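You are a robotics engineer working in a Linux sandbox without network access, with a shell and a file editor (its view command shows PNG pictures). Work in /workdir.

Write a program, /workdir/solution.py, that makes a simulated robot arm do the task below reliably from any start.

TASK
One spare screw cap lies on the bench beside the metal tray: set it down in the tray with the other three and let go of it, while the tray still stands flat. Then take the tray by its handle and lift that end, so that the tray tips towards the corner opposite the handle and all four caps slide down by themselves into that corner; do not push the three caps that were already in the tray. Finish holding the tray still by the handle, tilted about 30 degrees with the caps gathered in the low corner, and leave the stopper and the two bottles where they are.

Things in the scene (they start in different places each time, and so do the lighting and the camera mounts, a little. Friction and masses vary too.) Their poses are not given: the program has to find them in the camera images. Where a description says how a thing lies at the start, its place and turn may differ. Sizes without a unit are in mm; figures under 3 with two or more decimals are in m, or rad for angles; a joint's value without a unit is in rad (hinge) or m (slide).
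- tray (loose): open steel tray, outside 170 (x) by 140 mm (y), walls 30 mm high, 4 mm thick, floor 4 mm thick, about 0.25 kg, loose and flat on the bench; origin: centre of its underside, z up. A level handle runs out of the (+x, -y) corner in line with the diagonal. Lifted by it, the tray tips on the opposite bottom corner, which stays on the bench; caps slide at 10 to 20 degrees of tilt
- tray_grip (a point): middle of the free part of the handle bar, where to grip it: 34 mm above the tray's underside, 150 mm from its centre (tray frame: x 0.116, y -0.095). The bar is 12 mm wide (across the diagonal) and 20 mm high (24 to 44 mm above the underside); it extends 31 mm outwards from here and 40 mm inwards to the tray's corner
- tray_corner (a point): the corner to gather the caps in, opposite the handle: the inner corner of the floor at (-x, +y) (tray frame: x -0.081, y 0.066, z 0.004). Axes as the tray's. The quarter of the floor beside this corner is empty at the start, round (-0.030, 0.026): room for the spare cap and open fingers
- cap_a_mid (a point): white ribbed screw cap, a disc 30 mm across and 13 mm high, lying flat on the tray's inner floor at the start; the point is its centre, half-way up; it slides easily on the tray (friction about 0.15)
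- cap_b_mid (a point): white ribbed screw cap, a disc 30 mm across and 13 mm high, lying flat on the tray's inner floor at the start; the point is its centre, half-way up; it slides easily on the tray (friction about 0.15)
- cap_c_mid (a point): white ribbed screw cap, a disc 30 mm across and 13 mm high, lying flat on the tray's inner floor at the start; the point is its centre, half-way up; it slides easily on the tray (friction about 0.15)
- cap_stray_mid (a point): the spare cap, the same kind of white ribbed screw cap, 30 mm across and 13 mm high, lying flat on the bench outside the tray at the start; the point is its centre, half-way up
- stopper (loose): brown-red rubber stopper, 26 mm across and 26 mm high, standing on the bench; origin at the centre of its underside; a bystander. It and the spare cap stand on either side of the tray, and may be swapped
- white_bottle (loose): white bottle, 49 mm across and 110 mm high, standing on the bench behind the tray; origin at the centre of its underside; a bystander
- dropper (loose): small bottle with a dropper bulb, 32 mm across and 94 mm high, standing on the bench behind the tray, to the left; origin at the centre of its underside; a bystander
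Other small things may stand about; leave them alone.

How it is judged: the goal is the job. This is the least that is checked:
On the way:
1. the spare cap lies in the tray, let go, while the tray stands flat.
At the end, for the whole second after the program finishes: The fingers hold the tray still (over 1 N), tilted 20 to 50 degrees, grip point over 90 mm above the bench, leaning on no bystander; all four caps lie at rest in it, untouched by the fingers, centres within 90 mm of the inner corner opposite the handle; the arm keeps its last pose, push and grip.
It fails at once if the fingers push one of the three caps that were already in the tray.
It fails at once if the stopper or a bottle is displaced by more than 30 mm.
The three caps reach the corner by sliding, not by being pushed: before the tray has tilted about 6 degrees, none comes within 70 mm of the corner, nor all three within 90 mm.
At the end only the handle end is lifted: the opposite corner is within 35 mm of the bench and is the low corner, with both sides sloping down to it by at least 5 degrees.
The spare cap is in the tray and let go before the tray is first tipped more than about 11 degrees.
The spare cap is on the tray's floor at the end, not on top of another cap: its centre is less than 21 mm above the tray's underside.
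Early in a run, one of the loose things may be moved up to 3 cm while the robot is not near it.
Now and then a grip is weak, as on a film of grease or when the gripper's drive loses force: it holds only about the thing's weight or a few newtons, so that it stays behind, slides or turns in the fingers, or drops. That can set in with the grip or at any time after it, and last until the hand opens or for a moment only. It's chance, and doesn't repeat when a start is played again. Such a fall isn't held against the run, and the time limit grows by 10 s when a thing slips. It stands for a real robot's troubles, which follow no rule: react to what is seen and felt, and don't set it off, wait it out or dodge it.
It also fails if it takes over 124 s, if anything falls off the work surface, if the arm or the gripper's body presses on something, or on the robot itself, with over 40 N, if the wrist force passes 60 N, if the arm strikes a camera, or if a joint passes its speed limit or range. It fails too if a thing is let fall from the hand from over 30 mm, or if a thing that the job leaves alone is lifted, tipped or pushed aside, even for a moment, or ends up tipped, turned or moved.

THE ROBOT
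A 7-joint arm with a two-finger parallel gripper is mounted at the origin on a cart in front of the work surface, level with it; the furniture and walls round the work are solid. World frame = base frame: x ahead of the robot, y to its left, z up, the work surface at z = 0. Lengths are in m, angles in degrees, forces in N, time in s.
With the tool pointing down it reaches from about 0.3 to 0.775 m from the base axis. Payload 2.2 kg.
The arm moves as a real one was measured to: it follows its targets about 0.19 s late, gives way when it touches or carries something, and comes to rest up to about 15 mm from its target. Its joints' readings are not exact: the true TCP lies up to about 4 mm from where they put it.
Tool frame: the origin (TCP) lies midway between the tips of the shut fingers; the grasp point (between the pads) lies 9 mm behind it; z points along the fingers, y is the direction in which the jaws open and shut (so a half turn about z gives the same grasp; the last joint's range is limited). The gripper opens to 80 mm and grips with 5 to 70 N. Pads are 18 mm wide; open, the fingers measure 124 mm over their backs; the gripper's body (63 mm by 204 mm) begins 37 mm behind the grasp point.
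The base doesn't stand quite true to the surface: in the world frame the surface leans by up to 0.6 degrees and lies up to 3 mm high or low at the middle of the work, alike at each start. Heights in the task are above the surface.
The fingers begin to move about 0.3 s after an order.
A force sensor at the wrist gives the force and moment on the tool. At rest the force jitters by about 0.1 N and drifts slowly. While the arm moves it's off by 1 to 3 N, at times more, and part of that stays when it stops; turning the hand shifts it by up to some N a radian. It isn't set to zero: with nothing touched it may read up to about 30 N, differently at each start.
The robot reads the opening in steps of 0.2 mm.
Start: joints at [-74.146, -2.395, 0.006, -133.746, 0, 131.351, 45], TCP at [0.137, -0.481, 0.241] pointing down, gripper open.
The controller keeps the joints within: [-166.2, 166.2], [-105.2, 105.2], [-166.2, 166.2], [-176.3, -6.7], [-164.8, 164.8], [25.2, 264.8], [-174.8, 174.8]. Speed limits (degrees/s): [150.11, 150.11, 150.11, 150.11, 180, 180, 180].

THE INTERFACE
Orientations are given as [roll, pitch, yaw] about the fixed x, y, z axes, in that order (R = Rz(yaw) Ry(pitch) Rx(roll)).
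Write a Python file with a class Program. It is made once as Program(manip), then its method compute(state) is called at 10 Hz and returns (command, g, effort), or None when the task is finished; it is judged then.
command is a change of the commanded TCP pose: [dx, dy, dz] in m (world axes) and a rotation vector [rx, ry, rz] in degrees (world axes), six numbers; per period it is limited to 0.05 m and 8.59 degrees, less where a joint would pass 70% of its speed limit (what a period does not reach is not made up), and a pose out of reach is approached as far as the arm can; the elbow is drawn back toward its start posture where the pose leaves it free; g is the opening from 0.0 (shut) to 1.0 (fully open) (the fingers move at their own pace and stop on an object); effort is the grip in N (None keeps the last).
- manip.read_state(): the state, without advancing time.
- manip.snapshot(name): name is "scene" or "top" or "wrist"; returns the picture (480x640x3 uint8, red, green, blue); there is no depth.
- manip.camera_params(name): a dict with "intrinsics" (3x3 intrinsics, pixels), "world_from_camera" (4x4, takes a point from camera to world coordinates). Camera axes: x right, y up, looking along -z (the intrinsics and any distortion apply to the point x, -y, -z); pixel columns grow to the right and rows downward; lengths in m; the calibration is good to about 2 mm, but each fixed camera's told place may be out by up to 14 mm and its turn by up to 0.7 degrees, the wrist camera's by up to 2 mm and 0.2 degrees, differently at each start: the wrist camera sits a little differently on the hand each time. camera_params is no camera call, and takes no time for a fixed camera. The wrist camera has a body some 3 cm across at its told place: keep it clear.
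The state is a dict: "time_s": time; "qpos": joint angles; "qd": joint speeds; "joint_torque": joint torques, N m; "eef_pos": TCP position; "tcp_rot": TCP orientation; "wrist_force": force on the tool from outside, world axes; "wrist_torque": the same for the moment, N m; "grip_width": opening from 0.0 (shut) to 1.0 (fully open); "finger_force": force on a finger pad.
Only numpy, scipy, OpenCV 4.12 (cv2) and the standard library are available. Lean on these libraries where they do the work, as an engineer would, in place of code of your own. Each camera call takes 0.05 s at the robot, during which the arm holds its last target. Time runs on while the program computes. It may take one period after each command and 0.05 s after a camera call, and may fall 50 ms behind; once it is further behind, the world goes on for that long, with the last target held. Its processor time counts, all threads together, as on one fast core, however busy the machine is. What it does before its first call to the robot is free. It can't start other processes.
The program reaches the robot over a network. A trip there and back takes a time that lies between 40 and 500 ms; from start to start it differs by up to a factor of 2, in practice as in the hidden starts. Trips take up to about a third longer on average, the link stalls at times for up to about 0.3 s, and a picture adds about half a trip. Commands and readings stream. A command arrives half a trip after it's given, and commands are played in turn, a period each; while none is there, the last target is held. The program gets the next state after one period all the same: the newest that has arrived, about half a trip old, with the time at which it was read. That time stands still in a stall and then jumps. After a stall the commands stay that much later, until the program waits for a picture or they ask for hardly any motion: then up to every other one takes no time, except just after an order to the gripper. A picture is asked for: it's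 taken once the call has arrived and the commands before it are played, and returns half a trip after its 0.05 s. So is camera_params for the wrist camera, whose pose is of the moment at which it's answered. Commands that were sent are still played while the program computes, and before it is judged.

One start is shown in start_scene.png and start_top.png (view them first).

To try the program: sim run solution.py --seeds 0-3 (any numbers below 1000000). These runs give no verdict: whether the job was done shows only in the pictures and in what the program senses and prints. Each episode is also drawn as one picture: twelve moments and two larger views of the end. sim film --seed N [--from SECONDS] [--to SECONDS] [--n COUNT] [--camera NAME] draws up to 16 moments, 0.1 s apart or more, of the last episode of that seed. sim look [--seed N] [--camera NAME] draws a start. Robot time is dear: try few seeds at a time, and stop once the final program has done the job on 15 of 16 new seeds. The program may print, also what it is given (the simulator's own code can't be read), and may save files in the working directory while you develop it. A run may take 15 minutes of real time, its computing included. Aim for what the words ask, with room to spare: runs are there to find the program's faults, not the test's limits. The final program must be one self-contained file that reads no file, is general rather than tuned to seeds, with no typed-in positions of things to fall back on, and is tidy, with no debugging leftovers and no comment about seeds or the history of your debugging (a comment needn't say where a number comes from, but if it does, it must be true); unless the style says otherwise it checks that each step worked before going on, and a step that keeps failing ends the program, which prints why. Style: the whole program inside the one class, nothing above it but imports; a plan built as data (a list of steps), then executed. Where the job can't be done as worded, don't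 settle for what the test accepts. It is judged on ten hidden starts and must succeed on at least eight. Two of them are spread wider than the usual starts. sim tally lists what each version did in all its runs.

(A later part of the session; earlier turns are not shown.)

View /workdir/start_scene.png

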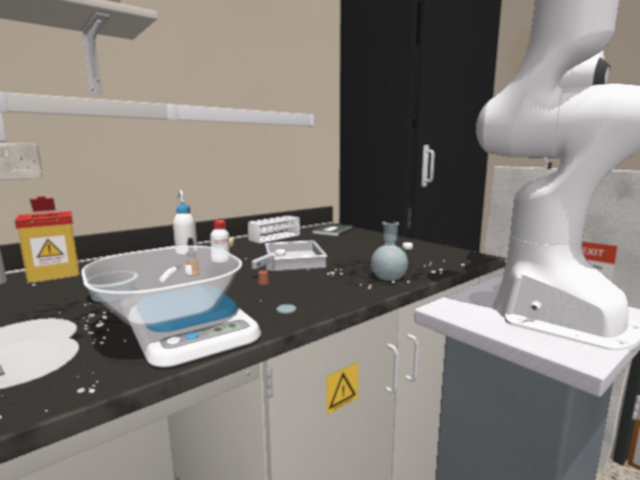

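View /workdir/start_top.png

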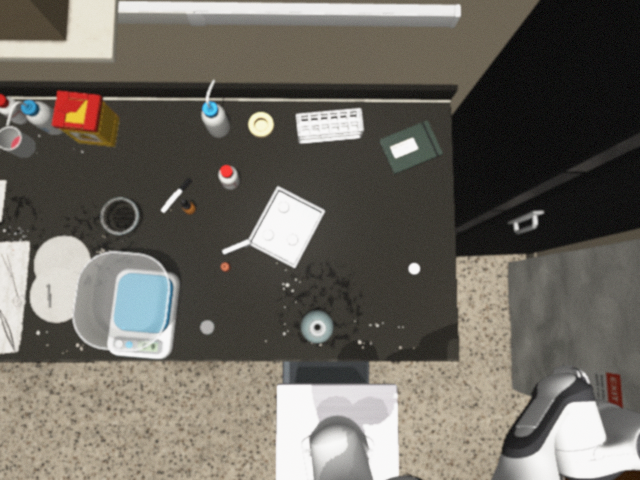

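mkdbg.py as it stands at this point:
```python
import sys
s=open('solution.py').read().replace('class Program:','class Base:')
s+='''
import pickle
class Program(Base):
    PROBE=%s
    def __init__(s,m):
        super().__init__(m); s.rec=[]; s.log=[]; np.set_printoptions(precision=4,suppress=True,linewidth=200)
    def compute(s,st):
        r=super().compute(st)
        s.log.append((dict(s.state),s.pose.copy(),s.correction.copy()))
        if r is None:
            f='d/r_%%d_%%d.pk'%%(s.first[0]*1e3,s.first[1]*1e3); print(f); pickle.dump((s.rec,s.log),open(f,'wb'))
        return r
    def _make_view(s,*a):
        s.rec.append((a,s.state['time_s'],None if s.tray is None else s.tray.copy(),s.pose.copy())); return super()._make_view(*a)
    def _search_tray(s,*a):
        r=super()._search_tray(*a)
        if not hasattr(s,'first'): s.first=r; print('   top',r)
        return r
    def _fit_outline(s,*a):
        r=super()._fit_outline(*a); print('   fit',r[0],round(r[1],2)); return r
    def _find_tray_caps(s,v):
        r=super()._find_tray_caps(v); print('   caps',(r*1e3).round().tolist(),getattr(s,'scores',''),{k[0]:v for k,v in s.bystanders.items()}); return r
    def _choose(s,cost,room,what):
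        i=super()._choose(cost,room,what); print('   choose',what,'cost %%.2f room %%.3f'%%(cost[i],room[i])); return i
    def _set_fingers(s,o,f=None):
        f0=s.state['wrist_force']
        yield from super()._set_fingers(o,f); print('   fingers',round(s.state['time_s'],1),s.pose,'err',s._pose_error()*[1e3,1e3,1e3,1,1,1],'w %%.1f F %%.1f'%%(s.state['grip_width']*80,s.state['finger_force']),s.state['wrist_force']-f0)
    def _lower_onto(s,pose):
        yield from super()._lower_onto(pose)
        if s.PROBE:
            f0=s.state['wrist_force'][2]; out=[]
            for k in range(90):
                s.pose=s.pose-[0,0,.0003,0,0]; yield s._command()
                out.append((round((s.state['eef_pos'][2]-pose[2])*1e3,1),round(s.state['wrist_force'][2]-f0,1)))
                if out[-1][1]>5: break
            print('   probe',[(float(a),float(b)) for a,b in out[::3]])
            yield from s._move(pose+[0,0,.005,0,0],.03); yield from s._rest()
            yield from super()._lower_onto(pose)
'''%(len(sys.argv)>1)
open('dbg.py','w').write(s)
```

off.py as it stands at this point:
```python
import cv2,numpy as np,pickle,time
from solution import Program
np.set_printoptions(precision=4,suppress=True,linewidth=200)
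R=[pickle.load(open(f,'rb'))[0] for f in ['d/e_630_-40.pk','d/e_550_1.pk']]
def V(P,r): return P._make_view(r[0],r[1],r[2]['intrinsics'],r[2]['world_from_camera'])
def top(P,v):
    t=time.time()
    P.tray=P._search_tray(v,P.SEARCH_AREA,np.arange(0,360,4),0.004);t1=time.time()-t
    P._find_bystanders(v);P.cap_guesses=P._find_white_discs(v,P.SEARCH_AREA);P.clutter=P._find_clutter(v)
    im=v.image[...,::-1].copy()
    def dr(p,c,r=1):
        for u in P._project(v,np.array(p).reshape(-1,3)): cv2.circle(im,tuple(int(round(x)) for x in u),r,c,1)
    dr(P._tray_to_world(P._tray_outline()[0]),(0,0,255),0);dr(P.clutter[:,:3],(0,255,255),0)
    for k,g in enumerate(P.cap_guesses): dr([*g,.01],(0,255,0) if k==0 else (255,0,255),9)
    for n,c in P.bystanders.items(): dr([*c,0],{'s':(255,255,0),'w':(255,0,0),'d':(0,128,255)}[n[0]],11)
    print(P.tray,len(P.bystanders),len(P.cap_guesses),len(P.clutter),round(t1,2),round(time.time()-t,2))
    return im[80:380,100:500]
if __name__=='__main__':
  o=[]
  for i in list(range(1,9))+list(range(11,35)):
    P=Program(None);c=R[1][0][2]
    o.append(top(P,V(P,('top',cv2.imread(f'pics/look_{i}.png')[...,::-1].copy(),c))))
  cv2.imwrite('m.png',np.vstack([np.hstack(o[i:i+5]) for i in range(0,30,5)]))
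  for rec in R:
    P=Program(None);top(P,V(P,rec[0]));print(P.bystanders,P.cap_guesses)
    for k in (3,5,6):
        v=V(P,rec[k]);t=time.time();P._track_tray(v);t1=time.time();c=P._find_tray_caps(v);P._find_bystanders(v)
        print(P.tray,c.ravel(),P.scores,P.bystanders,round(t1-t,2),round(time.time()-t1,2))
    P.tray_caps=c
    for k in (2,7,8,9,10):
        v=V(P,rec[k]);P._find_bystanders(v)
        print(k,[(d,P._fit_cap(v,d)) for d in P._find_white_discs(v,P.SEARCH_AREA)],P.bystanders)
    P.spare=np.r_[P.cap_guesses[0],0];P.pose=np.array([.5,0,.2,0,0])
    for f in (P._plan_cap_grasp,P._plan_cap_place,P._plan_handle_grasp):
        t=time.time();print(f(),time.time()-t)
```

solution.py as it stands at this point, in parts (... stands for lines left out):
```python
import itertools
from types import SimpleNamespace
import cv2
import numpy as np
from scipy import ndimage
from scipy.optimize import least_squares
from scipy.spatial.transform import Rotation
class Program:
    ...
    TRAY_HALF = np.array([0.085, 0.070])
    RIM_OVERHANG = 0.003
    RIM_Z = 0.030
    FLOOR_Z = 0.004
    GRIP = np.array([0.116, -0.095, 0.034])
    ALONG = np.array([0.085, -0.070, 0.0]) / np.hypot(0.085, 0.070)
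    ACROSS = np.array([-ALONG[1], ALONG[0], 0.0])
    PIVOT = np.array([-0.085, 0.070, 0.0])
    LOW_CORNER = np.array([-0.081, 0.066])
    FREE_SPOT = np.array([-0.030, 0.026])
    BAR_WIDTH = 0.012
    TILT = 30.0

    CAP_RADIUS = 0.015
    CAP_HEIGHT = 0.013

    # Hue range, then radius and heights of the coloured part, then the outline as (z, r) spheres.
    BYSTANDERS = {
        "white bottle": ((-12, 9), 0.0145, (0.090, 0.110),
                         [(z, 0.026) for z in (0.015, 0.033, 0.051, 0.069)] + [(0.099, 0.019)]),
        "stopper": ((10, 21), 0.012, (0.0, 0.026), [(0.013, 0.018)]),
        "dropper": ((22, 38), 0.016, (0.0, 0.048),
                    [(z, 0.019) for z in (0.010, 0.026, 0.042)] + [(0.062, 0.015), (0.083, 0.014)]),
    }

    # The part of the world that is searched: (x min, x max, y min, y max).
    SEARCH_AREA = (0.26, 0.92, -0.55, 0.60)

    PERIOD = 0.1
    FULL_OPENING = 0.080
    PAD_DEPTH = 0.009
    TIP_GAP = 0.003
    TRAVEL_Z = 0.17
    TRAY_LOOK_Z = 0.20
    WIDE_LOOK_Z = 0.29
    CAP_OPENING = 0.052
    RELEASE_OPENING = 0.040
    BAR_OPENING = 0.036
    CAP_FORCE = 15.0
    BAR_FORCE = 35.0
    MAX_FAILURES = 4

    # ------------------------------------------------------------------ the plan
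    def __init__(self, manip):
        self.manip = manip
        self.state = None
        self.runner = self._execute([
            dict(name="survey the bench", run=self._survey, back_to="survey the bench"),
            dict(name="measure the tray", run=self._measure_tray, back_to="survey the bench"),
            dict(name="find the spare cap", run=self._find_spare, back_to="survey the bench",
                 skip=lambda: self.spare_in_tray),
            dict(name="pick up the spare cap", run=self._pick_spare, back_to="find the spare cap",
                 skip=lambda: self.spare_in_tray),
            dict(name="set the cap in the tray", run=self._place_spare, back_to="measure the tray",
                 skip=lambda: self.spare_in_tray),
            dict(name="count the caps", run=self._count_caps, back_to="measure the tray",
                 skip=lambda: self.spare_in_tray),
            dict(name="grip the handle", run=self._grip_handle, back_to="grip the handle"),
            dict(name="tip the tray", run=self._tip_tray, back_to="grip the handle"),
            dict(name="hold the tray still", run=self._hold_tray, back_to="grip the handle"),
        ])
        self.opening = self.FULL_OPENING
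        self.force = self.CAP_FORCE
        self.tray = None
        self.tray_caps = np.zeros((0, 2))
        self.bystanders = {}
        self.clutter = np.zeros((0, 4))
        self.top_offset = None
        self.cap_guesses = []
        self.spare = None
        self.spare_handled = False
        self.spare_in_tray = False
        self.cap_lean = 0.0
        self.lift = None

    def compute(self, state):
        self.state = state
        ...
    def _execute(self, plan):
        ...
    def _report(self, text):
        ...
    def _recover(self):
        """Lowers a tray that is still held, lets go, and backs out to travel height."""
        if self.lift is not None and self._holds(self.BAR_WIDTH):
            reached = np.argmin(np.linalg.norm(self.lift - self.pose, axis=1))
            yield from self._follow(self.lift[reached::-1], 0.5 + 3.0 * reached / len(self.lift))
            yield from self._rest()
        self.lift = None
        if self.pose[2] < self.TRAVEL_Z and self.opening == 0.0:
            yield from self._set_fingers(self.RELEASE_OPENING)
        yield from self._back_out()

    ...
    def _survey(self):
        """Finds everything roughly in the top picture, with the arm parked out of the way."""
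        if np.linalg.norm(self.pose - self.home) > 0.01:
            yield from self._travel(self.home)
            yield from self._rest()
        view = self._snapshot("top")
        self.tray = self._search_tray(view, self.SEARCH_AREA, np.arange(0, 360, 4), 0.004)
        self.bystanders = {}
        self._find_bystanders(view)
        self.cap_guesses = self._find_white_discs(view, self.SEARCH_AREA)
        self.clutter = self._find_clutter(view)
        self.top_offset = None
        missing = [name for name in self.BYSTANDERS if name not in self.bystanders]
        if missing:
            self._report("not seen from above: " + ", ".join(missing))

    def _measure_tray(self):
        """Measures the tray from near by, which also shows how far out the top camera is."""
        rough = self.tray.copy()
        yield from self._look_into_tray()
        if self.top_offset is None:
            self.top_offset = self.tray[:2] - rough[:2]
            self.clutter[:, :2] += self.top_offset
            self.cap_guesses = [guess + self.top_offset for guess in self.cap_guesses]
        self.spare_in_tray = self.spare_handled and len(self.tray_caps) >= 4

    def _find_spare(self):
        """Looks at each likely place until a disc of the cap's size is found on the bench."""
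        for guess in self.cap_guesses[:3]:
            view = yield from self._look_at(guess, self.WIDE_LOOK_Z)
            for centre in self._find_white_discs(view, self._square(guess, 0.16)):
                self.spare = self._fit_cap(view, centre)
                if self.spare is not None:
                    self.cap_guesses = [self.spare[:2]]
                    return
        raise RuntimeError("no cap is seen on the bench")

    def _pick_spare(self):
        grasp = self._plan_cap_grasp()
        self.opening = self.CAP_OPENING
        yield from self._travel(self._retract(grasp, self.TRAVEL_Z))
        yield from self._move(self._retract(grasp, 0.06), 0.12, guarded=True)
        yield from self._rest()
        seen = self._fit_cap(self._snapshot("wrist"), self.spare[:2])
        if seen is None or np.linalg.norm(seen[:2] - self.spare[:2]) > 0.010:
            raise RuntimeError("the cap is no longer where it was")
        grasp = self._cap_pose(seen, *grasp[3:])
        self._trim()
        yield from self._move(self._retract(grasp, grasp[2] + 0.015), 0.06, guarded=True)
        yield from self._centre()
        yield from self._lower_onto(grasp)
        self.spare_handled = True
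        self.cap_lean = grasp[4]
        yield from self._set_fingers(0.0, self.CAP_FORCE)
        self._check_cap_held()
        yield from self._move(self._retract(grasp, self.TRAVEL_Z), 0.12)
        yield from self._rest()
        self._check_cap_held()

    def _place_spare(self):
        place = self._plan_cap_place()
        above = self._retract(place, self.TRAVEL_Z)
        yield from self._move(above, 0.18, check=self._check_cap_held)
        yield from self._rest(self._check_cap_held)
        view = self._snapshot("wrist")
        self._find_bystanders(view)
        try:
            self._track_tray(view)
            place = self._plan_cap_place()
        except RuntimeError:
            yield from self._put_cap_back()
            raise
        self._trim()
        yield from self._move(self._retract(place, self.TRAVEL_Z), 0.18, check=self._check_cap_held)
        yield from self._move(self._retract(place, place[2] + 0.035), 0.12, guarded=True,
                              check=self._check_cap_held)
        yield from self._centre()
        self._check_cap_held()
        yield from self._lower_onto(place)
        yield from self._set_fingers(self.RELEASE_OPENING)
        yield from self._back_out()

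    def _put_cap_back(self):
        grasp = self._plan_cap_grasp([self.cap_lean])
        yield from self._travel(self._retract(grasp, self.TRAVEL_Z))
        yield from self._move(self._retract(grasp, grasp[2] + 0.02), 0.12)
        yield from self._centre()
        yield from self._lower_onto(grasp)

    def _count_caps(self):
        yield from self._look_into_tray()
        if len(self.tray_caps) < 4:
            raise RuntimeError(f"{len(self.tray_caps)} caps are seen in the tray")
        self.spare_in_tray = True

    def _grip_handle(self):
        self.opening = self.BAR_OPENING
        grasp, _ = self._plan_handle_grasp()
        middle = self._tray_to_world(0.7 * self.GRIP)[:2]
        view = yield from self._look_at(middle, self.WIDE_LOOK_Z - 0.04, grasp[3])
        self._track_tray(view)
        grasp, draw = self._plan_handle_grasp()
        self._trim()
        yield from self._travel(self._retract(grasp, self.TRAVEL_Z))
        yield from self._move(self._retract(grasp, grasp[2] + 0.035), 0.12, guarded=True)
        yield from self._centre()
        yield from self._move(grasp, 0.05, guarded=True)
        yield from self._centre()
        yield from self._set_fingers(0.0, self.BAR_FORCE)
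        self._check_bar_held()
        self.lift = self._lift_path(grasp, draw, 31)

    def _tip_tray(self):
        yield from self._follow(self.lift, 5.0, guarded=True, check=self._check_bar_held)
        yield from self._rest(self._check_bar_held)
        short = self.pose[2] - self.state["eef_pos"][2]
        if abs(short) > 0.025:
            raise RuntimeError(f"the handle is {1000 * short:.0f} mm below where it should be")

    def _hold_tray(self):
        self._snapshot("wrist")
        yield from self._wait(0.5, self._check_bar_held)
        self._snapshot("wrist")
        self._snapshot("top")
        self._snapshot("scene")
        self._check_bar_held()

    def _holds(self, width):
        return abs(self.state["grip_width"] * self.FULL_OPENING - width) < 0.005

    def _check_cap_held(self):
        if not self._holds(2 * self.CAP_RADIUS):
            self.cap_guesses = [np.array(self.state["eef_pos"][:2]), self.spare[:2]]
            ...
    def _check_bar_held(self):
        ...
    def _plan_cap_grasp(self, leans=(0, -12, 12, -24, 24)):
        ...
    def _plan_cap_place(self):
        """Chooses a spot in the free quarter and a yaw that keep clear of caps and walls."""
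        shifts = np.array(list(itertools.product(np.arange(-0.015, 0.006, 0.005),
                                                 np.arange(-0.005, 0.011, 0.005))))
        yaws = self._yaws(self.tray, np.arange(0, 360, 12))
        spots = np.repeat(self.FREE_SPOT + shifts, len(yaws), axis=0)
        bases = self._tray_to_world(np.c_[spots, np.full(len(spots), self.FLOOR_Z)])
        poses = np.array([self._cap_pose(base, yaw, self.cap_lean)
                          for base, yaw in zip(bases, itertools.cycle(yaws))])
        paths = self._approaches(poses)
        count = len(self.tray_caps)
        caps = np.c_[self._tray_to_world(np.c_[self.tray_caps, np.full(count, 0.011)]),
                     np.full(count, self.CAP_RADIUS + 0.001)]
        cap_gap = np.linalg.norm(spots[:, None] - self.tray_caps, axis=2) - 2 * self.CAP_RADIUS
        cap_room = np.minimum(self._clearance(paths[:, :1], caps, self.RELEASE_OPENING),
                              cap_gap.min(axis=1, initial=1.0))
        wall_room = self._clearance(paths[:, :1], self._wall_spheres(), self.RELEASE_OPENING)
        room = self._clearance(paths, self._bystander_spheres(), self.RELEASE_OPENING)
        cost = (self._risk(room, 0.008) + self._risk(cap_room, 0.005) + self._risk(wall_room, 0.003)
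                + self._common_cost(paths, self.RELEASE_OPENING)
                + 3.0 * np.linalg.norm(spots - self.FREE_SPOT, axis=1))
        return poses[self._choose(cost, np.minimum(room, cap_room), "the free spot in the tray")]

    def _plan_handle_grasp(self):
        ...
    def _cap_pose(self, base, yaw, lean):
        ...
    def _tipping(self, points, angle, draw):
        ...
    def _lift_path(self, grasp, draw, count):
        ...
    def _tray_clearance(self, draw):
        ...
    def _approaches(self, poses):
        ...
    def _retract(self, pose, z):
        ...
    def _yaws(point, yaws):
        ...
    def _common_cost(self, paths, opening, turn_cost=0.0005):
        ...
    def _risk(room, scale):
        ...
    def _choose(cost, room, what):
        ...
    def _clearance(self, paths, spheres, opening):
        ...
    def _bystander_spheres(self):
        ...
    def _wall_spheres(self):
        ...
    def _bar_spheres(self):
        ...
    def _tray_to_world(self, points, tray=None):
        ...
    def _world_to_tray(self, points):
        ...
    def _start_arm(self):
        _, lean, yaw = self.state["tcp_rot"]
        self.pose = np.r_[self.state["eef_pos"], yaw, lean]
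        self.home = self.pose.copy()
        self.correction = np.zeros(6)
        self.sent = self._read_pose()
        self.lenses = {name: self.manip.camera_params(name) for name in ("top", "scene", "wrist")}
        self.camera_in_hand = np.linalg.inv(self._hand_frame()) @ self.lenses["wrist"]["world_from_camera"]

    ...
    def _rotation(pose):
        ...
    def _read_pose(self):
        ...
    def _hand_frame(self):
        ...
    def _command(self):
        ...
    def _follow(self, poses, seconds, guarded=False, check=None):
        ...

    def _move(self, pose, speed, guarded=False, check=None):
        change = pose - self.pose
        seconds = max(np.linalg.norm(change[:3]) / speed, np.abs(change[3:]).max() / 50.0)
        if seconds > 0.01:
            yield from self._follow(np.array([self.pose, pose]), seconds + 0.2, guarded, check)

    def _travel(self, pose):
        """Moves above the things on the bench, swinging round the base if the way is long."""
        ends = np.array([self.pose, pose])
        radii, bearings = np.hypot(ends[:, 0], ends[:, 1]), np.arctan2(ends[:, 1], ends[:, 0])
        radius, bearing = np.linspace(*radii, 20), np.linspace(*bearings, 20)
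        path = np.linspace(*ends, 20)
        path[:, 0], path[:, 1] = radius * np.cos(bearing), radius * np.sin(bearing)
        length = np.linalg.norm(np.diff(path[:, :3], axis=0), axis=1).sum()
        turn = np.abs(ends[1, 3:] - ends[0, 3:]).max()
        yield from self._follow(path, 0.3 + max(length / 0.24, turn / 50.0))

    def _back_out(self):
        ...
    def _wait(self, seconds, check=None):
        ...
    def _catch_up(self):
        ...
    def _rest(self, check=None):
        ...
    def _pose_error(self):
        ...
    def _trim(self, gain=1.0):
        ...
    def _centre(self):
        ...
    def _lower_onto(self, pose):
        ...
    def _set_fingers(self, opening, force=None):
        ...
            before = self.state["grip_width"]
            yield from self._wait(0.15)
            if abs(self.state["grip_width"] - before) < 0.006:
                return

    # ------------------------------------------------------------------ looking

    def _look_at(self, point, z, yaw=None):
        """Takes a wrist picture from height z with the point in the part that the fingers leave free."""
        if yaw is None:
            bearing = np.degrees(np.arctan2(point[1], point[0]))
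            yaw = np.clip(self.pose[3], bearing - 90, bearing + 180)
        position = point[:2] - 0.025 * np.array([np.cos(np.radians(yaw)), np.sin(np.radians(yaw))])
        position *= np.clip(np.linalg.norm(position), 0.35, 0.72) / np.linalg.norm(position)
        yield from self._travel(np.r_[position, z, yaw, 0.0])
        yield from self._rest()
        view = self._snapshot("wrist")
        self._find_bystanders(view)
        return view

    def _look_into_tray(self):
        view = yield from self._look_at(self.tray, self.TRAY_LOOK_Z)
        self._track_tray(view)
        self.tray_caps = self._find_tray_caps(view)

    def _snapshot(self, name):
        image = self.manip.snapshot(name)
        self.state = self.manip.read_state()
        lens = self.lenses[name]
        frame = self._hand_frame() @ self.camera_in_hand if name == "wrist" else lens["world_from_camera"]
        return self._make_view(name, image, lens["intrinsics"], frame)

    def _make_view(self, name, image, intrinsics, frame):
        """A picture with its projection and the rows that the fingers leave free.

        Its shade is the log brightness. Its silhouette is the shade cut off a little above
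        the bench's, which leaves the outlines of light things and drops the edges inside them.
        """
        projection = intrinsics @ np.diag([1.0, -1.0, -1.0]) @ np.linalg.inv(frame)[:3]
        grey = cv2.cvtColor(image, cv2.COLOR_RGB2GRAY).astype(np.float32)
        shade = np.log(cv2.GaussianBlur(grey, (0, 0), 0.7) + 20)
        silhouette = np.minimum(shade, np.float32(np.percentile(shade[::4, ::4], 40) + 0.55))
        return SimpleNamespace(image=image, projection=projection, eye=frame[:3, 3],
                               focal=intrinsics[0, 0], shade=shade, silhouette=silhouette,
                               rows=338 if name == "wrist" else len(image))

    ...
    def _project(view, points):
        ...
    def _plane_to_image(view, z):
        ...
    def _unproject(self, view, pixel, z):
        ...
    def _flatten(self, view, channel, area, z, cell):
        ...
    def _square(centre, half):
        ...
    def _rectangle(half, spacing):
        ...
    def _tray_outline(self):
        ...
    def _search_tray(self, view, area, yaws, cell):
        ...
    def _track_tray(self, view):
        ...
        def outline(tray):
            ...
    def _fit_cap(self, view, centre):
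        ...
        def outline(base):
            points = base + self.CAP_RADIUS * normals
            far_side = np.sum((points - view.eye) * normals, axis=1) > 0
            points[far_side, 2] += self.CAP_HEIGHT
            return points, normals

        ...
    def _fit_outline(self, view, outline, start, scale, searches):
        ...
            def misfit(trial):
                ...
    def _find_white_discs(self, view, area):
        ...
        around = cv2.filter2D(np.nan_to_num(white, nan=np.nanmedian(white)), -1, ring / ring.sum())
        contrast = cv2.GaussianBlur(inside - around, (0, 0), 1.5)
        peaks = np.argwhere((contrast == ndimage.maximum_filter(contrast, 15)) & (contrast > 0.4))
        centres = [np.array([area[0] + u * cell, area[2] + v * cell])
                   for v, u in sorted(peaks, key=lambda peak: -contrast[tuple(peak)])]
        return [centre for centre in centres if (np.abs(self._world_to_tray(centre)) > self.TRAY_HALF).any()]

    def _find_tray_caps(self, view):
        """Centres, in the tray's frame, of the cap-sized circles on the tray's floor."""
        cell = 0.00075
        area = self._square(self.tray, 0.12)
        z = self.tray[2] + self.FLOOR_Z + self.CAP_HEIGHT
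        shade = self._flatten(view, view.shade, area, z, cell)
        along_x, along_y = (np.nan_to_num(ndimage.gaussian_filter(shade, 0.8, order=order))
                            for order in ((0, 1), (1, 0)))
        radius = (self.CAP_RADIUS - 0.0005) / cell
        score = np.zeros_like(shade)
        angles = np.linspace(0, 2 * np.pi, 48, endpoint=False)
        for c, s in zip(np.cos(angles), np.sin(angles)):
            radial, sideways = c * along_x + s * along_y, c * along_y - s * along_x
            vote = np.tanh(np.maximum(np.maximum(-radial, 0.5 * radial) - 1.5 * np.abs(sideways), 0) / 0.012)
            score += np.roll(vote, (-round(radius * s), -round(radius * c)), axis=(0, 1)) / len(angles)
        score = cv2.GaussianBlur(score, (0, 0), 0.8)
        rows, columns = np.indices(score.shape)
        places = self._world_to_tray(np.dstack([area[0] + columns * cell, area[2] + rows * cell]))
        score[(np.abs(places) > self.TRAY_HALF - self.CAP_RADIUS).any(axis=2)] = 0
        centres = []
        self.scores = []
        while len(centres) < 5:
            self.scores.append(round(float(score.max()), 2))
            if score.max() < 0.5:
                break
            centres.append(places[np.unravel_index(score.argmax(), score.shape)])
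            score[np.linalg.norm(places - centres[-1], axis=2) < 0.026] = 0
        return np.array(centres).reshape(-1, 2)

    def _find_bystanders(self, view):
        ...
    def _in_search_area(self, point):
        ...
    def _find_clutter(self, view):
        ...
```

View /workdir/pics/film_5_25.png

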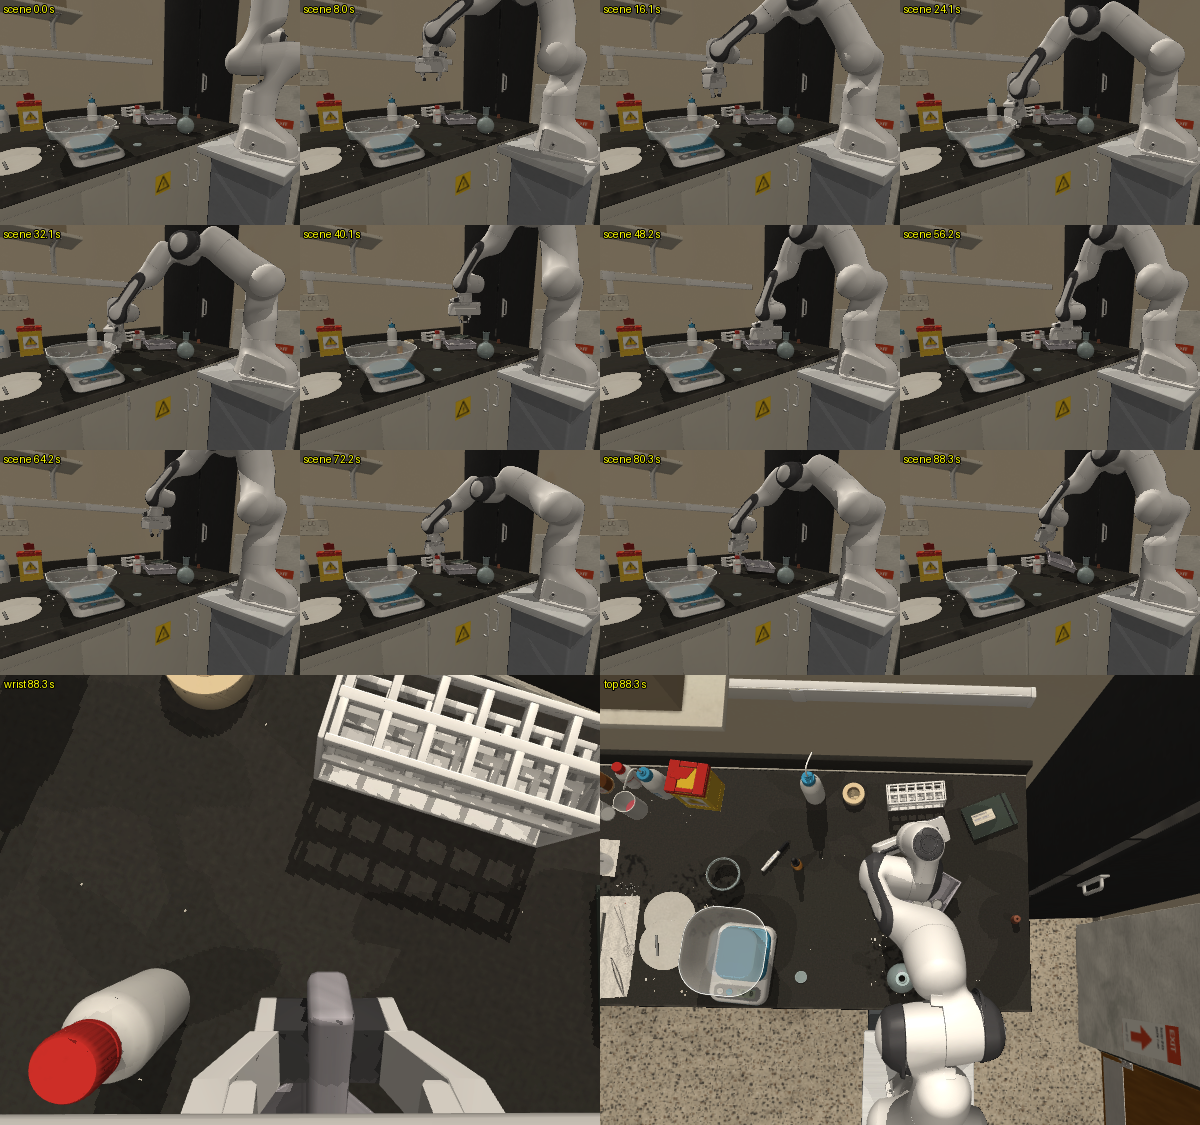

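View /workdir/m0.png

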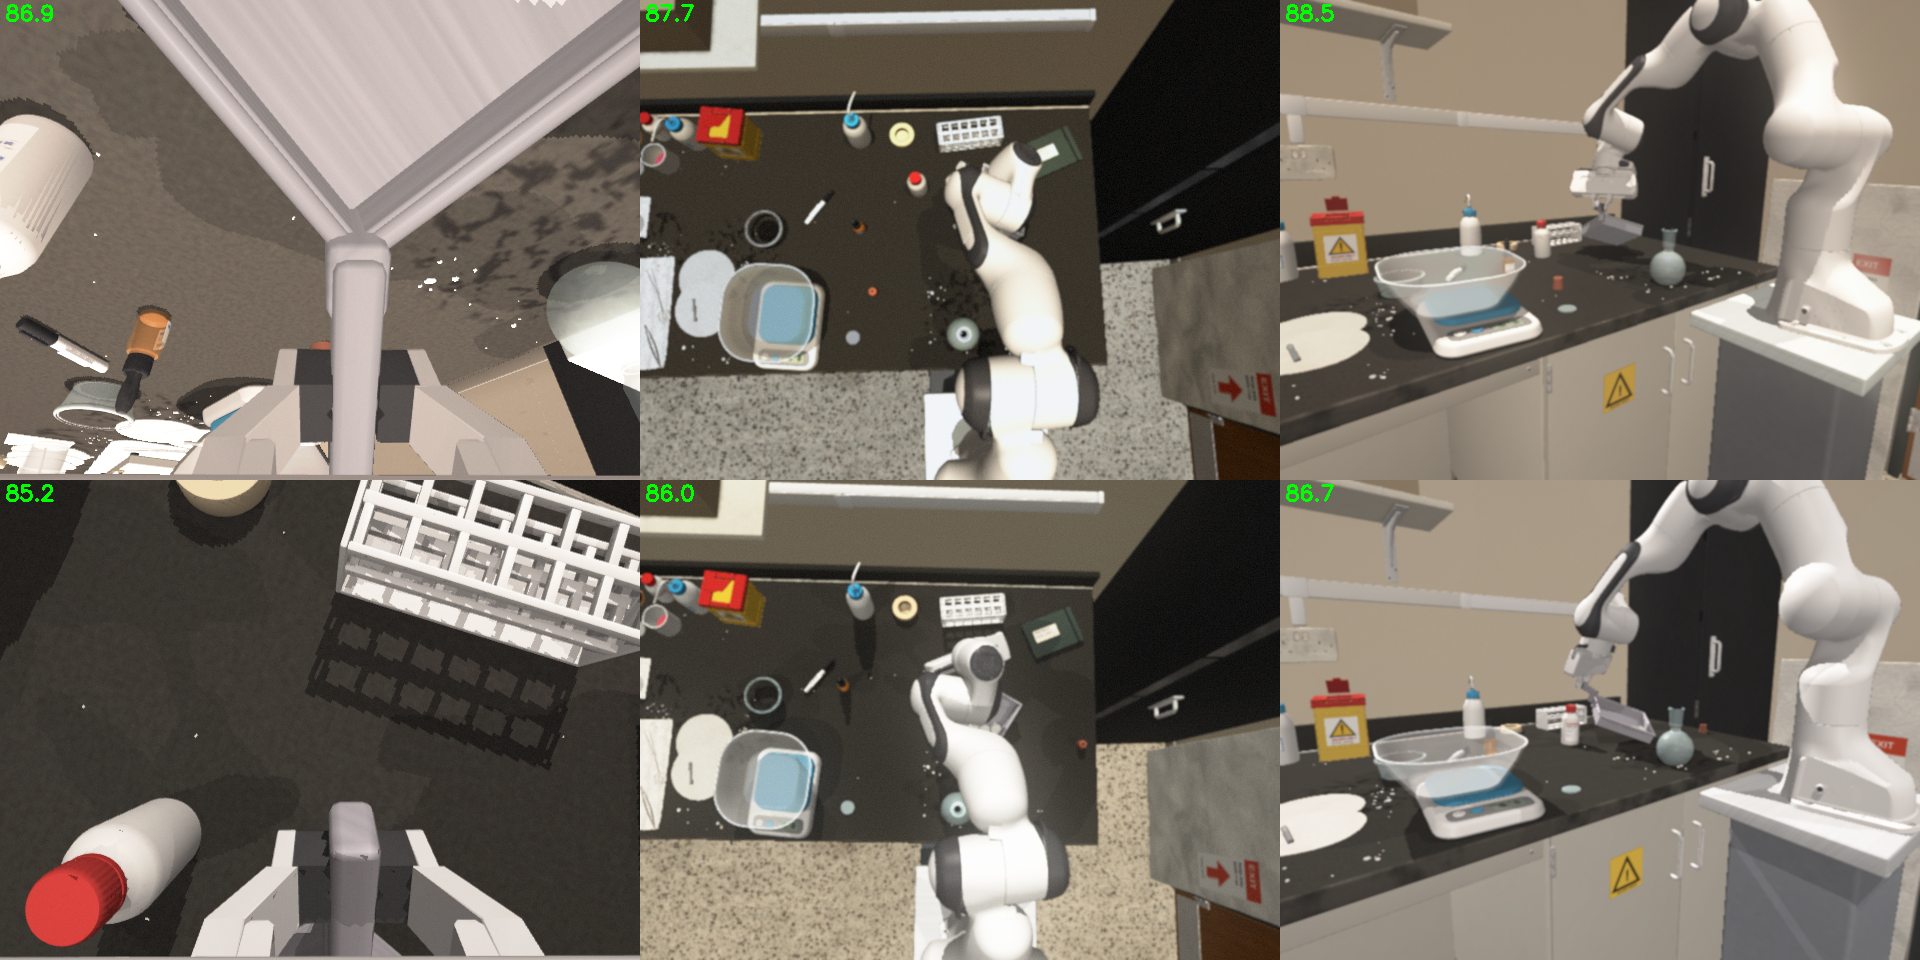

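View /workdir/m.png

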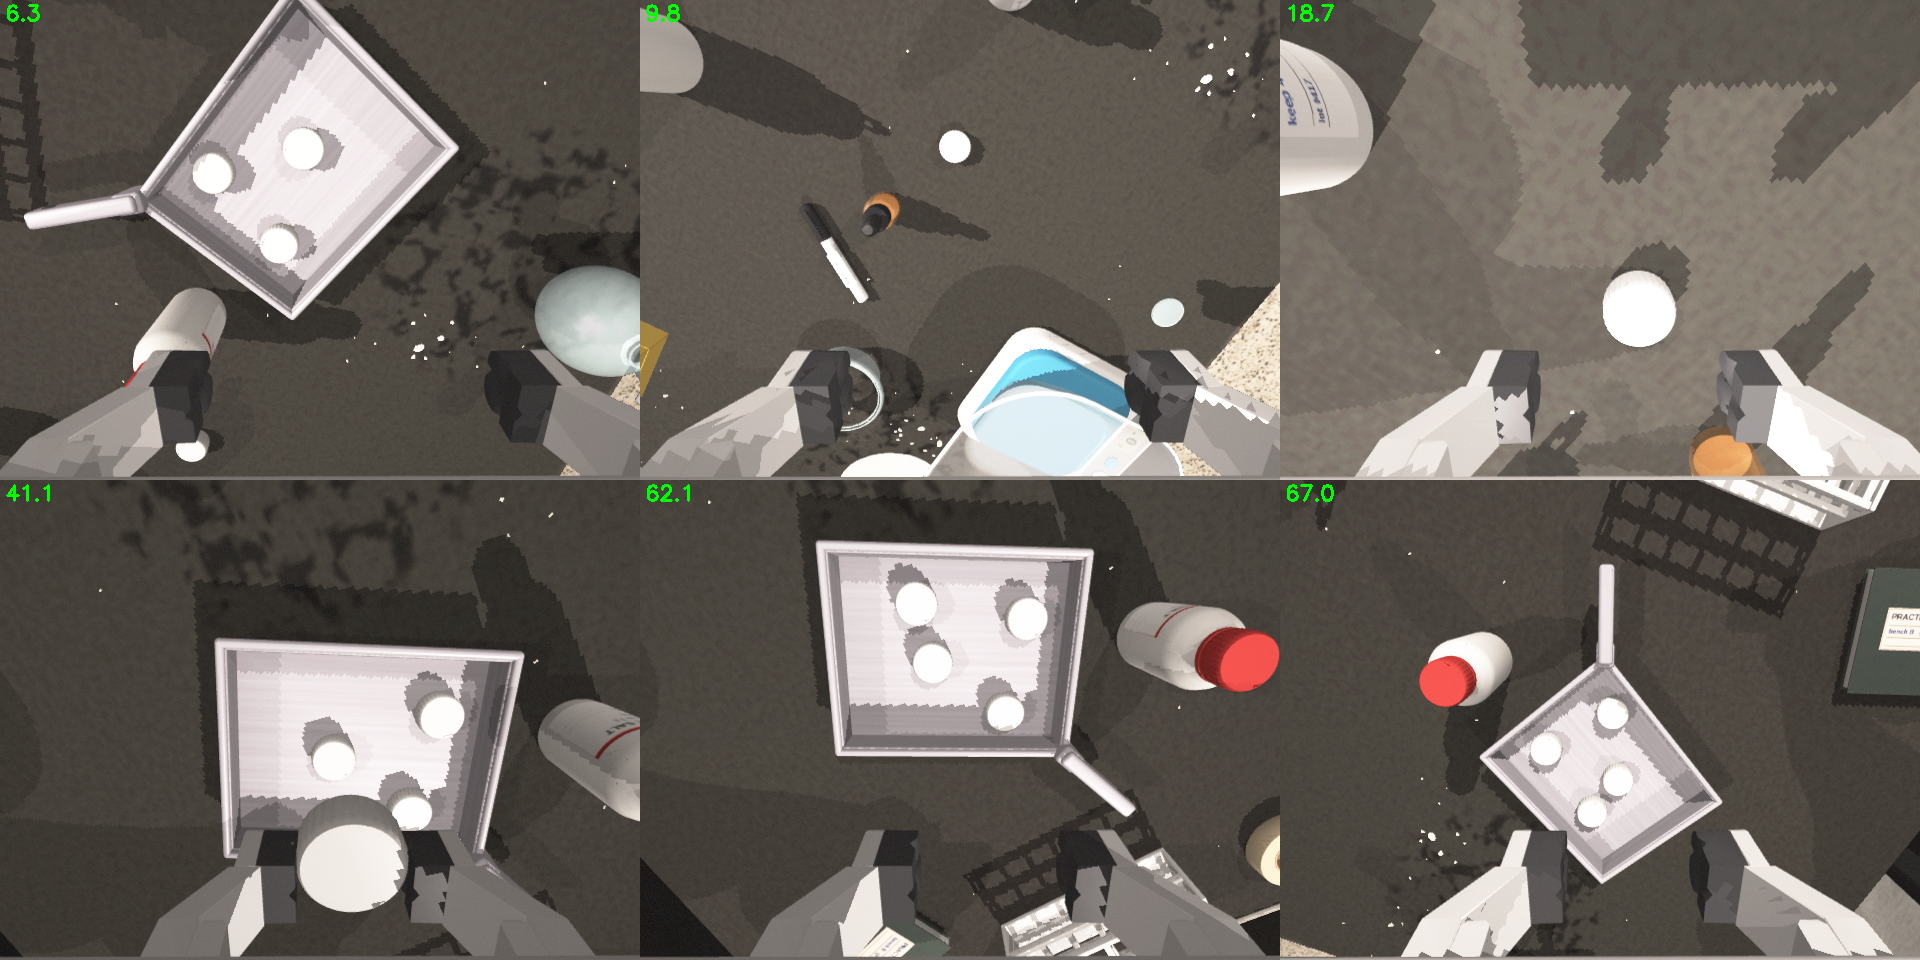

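```bash
cd /workdir; python3 - <<'E'
s=open('solution.py').read()
def rep(a,b):
    global s
    assert s.count(a)==1,(s.count(a),a)
    s=s.replace(a,b)
def between(a,b,new):
    global s
    i=s.index(a);j=s.index(b,i);s=s[:i]+new+s[j:]
rep("    CAP_RADIUS = 0.015\n","    CAP_RADIUS = 0.015\n    CAP_SEEN_RADIUS = 0.0145\n")
rep("points = base + self.CAP_RADIUS * normals","points = base + self.CAP_SEEN_RADIUS * normals")
rep("radius = (self.CAP_RADIUS - 0.0005) / cell","radius = self.CAP_SEEN_RADIUS / cell")
rep("RELEASE_OPENING = 0.040","RELEASE_OPENING = 0.038")
between('            dict(name="find the spare cap"','            dict(name="grip the handle"','''            dict(name="see if the cap fell in", run=self._count_caps, back_to="survey the bench",
                 skip=lambda: self.spare_in_tray or not self.spare_handled),
            dict(name="find the spare cap", run=self._find_spare, back_to="survey the bench",
                 skip=lambda: self.spare_in_tray),
            dict(name="pick up the spare cap", run=self._pick_spare, back_to="find the spare cap",
                 skip=lambda: self.spare_in_tray),
            dict(name="set the cap in the tray", run=self._place_spare, back_to="see if the cap fell in",
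                 skip=lambda: self.spare_in_tray),
            dict(name="check that the cap is in", run=self._confirm_placed, back_to="find the spare cap",
                 skip=lambda: self.spare_in_tray),
''')
rep('''            dict(name="hold the tray still", run=self._hold_tray,''','''            dict(name="check that the caps slid", run=self._confirm_slid, back_to="grip the handle"),
            dict(name="hold the tray still", run=self._hold_tray,''')
rep("        self.top_offset = None\n        self.cap_guesses = []","        self.top_estimates = None\n        self.cap_guesses = []")
rep("        self.lift = None\n\n    def compute","        self.lift = None\n        self.grasp_frame = None\n\n    def compute")
rep("        self.top_offset = None\n        missing","        self.top_estimates = self.tray.copy(), dict(self.bystanders)\n        missing")
between("    def _measure_tray","    def _find_spare",'''    def _measure_tray(self):
        """Measures the tray with the wrist camera, and shifts what only the top camera saw to match."""
        view = yield from self._look_round(self.tray[:2])
        self._track_tray(view)
        self.tray_caps = self._find_tray_caps(view)
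        top_tray, top_bystanders = self.top_estimates
        offset = self.tray[:2] - top_tray[:2]
        self.clutter[:, :2] += offset
        self.cap_guesses = [guess + offset for guess in self.cap_guesses]
        for name, centre in top_bystanders.items():
            if np.array_equal(self.bystanders[name], centre):
                self.bystanders[name] = centre + offset

    def _count_caps(self):
        """Counts the caps in the tray, from a second side if the first look shows fewer than four."""
        for turn in (0, 60):
            yaw = min(self._yaws(self.tray, self.pose[3] + np.array([turn, -turn, 90, -90])),
                      key=lambda yaw: abs(abs(yaw - self.pose[3]) - turn))
            view = yield from self._look_at(self.tray[:2], self.TRAY_LOOK_Z, yaw)
            self._track_tray(view)
            self.tray_caps = self._find_tray_caps(view)
            self.spare_in_tray = len(self.tray_caps) >= 4
            if self.spare_in_tray:
                return

''')
rep("view = yield from self._look_at(guess, self.WIDE_LOOK_Z)","view = yield from self._look_round(guess)")
rep("self.spare[:2]) > 0.010","self.spare[:2]) > 0.018")
rep('''        yield from self._move(self._retract(grasp, self.TRAVEL_Z), 0.12)
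        yield from self._rest()
        self._check_cap_held()
''','''        yield from self._move(self._retract(grasp, self.TRAVEL_Z), 0.12, check=self._check_cap_held)
        yield from self._rest(self._check_cap_held)
''')
between("    def _place_spare","    def _put_cap_back",'''    def _place_spare(self):
        held = self._check_cap_held
        try:
            place = self._plan_cap_place()
            view = yield from self._look_at(place[:2], self.TRAY_LOOK_Z, place[3], held)
            self._track_tray(view)
            self.tray_caps = self._find_tray_caps(view)
            place = self._plan_cap_place()
        except RuntimeError:
            if self._holds(2 * self.CAP_RADIUS):
                yield from self._put_cap_back()
            raise
        self._trim()
        yield from self._travel(self._retract(place, self.TRAVEL_Z), held)
        yield from self._move(self._retract(place, place[2] + 0.032), 0.12, guarded=True, check=held)
        yield from self._centre()
        held()
        yield from self._lower_onto(place)
        yield from self._set_fingers(self.RELEASE_OPENING)
        yield from self._back_out()

''')
between("    def _count_caps(self):\n        yield from self._look_into","    def _grip_handle",'''    def _confirm_placed(self):
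        yield from self._count_caps()
        if not self.spare_in_tray:
            raise RuntimeError(f"{len(self.tray_caps)} caps are seen in the tray")

''')
rep('''        middle = self._tray_to_world(0.7 * self.GRIP)[:2]
        view = yield from self._look_at(middle, self.WIDE_LOOK_Z - 0.04, grasp[3])''','''        view = yield from self._look_round(self._tray_to_world(0.7 * self.GRIP)[:2], grasp[3])''')
rep("        self.lift = self._lift_path(grasp, draw, 31)\n","        self.lift = self._lift_path(grasp, draw, 31)\n        self.grasp_frame = self._hand_frame()\n")
between("    def _hold_tray","    def _holds",'''    def _confirm_slid(self):
        """No cap may be left on as much of the floor as the wrist camera sees; a stuck one gets a steeper slope."""
        if self._caps_left_behind():
            steeper = self.lift[-1] + (self.lift[-1] - self.lift[-2]) * 8
            yield from self._follow(np.array([self.lift[-1], steeper, self.lift[-1]]), 4.0,
                                    guarded=True, check=self._check_bar_held)
            yield from self._rest(self._check_bar_held)
            if self._caps_left_behind():
                raise RuntimeError("a cap has not slid into the corner")

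    def _caps_left_behind(self):
        """The tray has moved with the hand, so it is pictured as if the hand were still at the grasp."""
        caps = self._find_tray_caps(self._snapshot("wrist", self.grasp_frame), 0.65)
        return (np.linalg.norm(caps - self.LOW_CORNER, axis=1) > 0.09).any()

    def _hold_tray(self):
        """Compares two pictures of the handle between the fingers, to see that it is not creeping out."""
        before = self._snapshot("wrist")
        yield from self._wait(0.3, self._check_bar_held)
        after = self._snapshot("wrist")
        self._check_bar_held()
        column, row = self._project(after, self.state["eef_pos"]).astype(int)
        strip, search = slice(column - 15, column + 15), 20
        match = cv2.matchTemplate(after.shade[row - 140 - search:row + search, strip],
                                  before.shade[row - 140:row, strip], cv2.TM_CCOEFF_NORMED)
        self.match = match.argmax() - search, match.max(), column, row
        if abs(match.argmax() - search) > 2:
            raise RuntimeError("the handle is slipping in the fingers")

''')
rep("    def _travel(self, pose):","    def _travel(self, pose, check=None):")
rep("0.3 + max(length / 0.24, turn / 50.0))","0.3 + max(length / 0.24, turn / 54.0), check=check)")
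rep('''    def _look_at(self, point, z, yaw=None):''','''    def _look_round(self, point, yaw=None):
        """Takes a wrist picture from high enough to show the point and the bystanders near it."""
        near = np.array([point] + [centre for centre in self.bystanders.values()
                                   if np.linalg.norm(centre - point) < 0.19])
        return (yield from self._look_at((near.min(axis=0) + near.max(axis=0)) / 2, self.WIDE_LOOK_Z, yaw))

    def _look_at(self, point, z, yaw=None, check=None):''')
rep('''point[:2] - 0.025 * np.array''','''point - 0.020 * np.array''')
rep('''        yield from self._travel(np.r_[position, z, yaw, 0.0])
        yield from self._rest()''','''        yield from self._travel(np.r_[position, z, yaw, 0.0], check)
        yield from self._rest(check)''')
between("    def _look_into_tray","    def _make_view",'''    def _snapshot(self, name, hand_frame=None):
        image = self.manip.snapshot(name)
        self.state = self.manip.read_state()
        lens = self.lenses[name]
        if name != "wrist":
            return self._make_view(image, lens["intrinsics"], lens["world_from_camera"], len(image))
        hand_frame = self._hand_frame() if hand_frame is None else hand_frame
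        rows = self.ROWS_ABOVE_CAP if self._holds(2 * self.CAP_RADIUS) else self.ROWS_ABOVE_FINGERS
        return self._make_view(image, lens["intrinsics"], hand_frame @ self.camera_in_hand, rows)

''')
rep("def _make_view(self, name, image, intrinsics, frame):","def _make_view(self, image, intrinsics, frame, rows):")
rep('''silhouette=silhouette,
                               rows=338 if name == "wrist" else len(image))''','''silhouette=silhouette, rows=rows)''')
rep("    PERIOD = 0.1\n","    # The rows of the wrist picture that the fingers, or a cap held in them, leave free.\n    ROWS_ABOVE_FINGERS = 338\n    ROWS_ABOVE_CAP = 300\n\n    PERIOD = 0.1\n")
rep('("top", "scene", "wrist")','("top", "wrist")')
rep("self._retract(grasp, 0.06)","self._retract(grasp, 0.08)")
rep("def _find_tray_caps(self, view):","def _find_tray_caps(self, view, least_score=0.5):")
rep("score.max() < 0.5:","score.max() < least_score:")
rep("np.arange(-0.015, 0.006, 0.005),\n                                                 np.arange(-0.005, 0.011, 0.005)","np.arange(-0.020, 0.006, 0.005),\n                                                 np.arange(-0.005, 0.016, 0.005)")
open('solution.py','w').write(s)

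d=open('mkdbg.py').read()
d=d.replace("""        if r is None:
""","""        if r is None:
            if not hasattr(s,'epi'): s.epi=s.epilogue()
            r=next(s.epi,None)
        if r is None:
""").replace("    def _make_view","""    def epilogue(s):
        print('   END',s.state['time_s'],getattr(s,'match',None),s.state['qpos'].round(),s._pose_error()*[1e3,1e3,1e3,1,1,1])
        if s.lift is None: return
        yield from s._wait(1.0); print('   w',s.state['grip_width']*80,s.state['finger_force'])
        yield from s._recover()
        yield from s._count_caps(); print('   FINAL',np.linalg.norm(s.tray_caps-s.LOW_CORNER,axis=1))
    def _make_view""").replace("def _find_tray_caps(s,v):","def _find_tray_caps(s,*v):").replace("super()._find_tray_caps(v)","super()._find_tray_caps(*v)")
open('mkdbg.py','w').write(d)
E
sed -i "s/r\[0\]\[1\]\[/r[0][0][/" show.py
sed -i "s/P._make_view(r\[0\],r\[1\],r\[2\]\['intrinsics'\],r\[2\]\['world_from_camera'\])/P._make_view(r[1],r[2]['intrinsics'],r[2]['world_from_camera'],338 if r[0]=='wrist' else 480)/" off.py
mkdir -p old; mv d/r_*.pk old/
cat > pl.py <<'E'
from off import *
import io,contextlib
class Q(Program):
    def _choose(s,cost,room,what):
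        i=super()._choose(cost,room,what); s.o+=' | cost %.2f room %3.0f'%(cost[i],room[i]*1e3); return i
for sd,i in enumerate(list(range(1,9))+list(range(11,35))):
    P=Q(None);P.o=''
    with contextlib.redirect_stdout(io.StringIO()): top(P,V(P,('top',cv2.imread(f'pics/look_{i}.png')[...,::-1].copy(),R[1][0][2])))
    P.spare=np.r_[P.cap_guesses[0],0];P.pose=np.array([.5,0,.2,0,0])
    a=P._plan_cap_grasp();P.o+=' lean %3d'%a[4];P.cap_lean=a[4];P._plan_cap_place();g,d=P._plan_handle_grasp()
    print(sd,P.o,g.round(2),d,round(P._tray_clearance(d)*1e3),round(P._tray_clearance(0)*1e3),'clut',P._clearance(np.vstack([P._approaches(g[None])[0],P._lift_path(g,d,6)])[None],P.clutter,.036).round(3))
E
python3 pl.py
```

```text
0  | cost 0.19 room  33 lean -24 | cost 0.37 room 114 | cost 0.00 room 1000 [ 0.48 -0.2   0.02 72.53  0.  ] 0.0 82 82 clut [0.118]
1  | cost 0.17 room  43 lean   0 | cost 0.12 room 130 | cost 0.55 room  27 [  0.52   0.11   0.03 144.53  40.  ] 0.0 106 106 clut [0.126]
2  | cost 0.24 room  35 lean  24 | cost 0.52 room  35 | cost 0.21 room 145 [ 0.46 -0.03  0.03 48.53 10.  ] 0.0 21 21 clut [0.027]
3  | cost 0.03 room  55 lean   0 | cost 0.08 room  98 | cost 0.02 room 1000 [ 0.45 -0.07  0.02 24.53  0.  ] 0.0 86 86 clut [0.045]
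4  | cost 0.03 room  44 lean   0 | cost 0.09 room  88 | cost 0.00 room 1000 [ 0.54 -0.17  0.02 68.53  0.  ] 0.0 111 111 clut [0.066]
5  | cost 0.04 room  50 lean   0 | cost 0.09 room  76 | cost 0.19 room 109 [  0.65  -0.13   0.03 104.53  20.  ] 0.0 94 94 clut [0.032]
6  | cost 0.63 room  23 lean -24 | cost 0.35 room  52 | cost 0.03 room  42 [  0.44   0.21   0.03 -67.47   0.  ] 0.0 56 56 clut [0.055]
7  | cost 0.27 room  31 lean  24 | cost 0.38 room  47 | cost 0.48 room  27 [ 0.66  0.22  0.03 36.53 10.  ] 0.015 32 35 clut [0.067]
8  | cost 0.00 room 188 lean   0 | cost 0.14 room 129 | cost 0.01 room  53 [  0.52   0.08   0.02 -51.47   0.  ] 0.0 120 120 clut [0.096]
9  | cost 0.00 room  86 lean   0 | cost 0.10 room 1000 | cost 0.00 room  91 [  0.39   0.11   0.03 -55.47   0.  ] 0.0 202 202 clut [0.168]
10  | cost 0.06 room  38 lean   0 | cost 0.09 room  51 | cost 0.00 room  98 [ 0.48 -0.06  0.02 76.53  0.  ] 0.0 82 82 clut [0.069]
11  | cost 0.03 room  87 lean   0 | cost 0.11 room  96 | cost 0.86 room  17 [  0.45   0.02   0.03 -59.47 -30.  ] 0.0 79 79 clut [0.031]
12  | cost 0.00 room 118 lean   0 | cost 0.11 room  48 | cost 0.08 room 109 [  0.54  -0.05   0.02 100.53   0.  ] 0.015 22 14 clut [0.122]
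13  | cost 0.15 room  54 lean  12 | cost 0.10 room  71 | cost 0.53 room 125 [  0.45   0.05   0.03 -59.47  30.  ] 0.0 30 30 clut [0.014]
14  | cost 0.10 room  58 lean   0 | cost 0.09 room  82 | cost 0.00 room 130 [  0.47   0.04   0.02 -95.47   0.  ] 0.0 50 50 clut [0.065]
15  | cost 0.11 room 123 lean  12 | cost 0.08 room 112 | cost 0.00 room 173 [  0.51   0.05   0.03 -99.47   0.  ] 0.0 54 54 clut [0.067]
16  | cost 0.14 room  42 lean -24 | cost 0.41 room 133 | cost 0.00 room  57 [  0.51   0.02   0.02 -51.47   0.  ] 0.0 151 151 clut [0.08]
17  | cost 0.00 room  67 lean   0 | cost 0.10 room  50 | cost 0.00 room 129 [ 0.53 -0.08  0.02 88.53  0.  ] 0.0 46 46 clut [0.1]
18  | cost 0.27 room  48 lean  12 | cost 0.11 room  56 | cost 0.00 room 116 [  0.63  -0.01   0.02 148.53   0.  ] 0.0 54 54 clut [0.061]
19  | cost 0.00 room 106 lean   0 | cost 0.11 room  74 | cost 0.02 room  47 [  0.5    0.15   0.02 -59.47   0.  ] 0.0 68 68 clut [0.062]
20  | cost 0.05 room  65 lean   0 | cost 0.14 room  57 | cost 0.01 room 143 [  0.61  -0.19   0.02 108.53   0.  ] 0.0 53 53 clut [0.047]
21  | cost 0.17 room  34 lean -12 | cost 0.07 room 153 | cost 0.24 room  37 [  0.63   0.01   0.03  60.53 -20.  ] 0.0 130 130 clut [0.047]
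22  | cost 0.16 room  55 lean   0 | cost 0.12 room  50 | cost 0.04 room 131 [  0.39   0.14   0.03 -39.47   0.  ] 0.0 25 25 clut [0.038]
23  | cost 0.13 room  57 lean  12 | cost 0.08 room  91 | cost 0.01 room  93 [  0.67   0.03   0.02 180.53   0.  ] 0.0 88 88 clut [0.058]
24  | cost 0.03 room  54 lean   0 | cost 0.08 room  84 | cost 0.00 room 1000 [ 0.42 -0.17  0.02 64.53  0.  ] 0.0 99 99 clut [0.194]
25  | cost 0.26 room  28 lean   0 | cost 0.11 room  40 | cost 3.71 room  11 [ 0.7   0.07  0.03 24.53 10.  ] 0.015 31 34 clut [-0.004]
26  | cost 0.49 room 147 lean -24 | cost 0.27 room  60 | cost 0.11 room  86 [ 0.53  0.04  0.02 60.53  0.  ] 0.0 24 24 clut [0.079]
27  | cost 0.00 room  73 lean   0 | cost 0.10 room 179 | cost 0.03 room 1000 [  0.7   -0.01   0.02 168.53   0.  ] 0.0 163 163 clut [0.041]
28  | cost 0.47 room  24 lean -24 | cost 0.29 room 127 | cost 4.12 room   3 [  0.54   0.27   0.03 -71.47  40.  ] 0.0 54 54 clut [0.092]
29  | cost 0.03 room  45 lean   0 | cost 0.11 room  82 | cost 0.40 room  22 [  0.65  -0.02   0.02 160.53   0.  ] 0.0 75 75 clut [0.043]
30  | cost 0.03 room  56 lean   0 | cost 0.07 room 106 | cost 0.69 room  20 [  0.61   0.06   0.03  40.53 -30.  ] 0.0 78 78 clut [0.109]
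31  | cost 0.00 room  71 lean   0 | cost 0.09 room 110 | cost 2.03 room  11 [  0.55   0.12   0.03 -87.47  40.  ] 0.0 98 98 clut [0.082]
```

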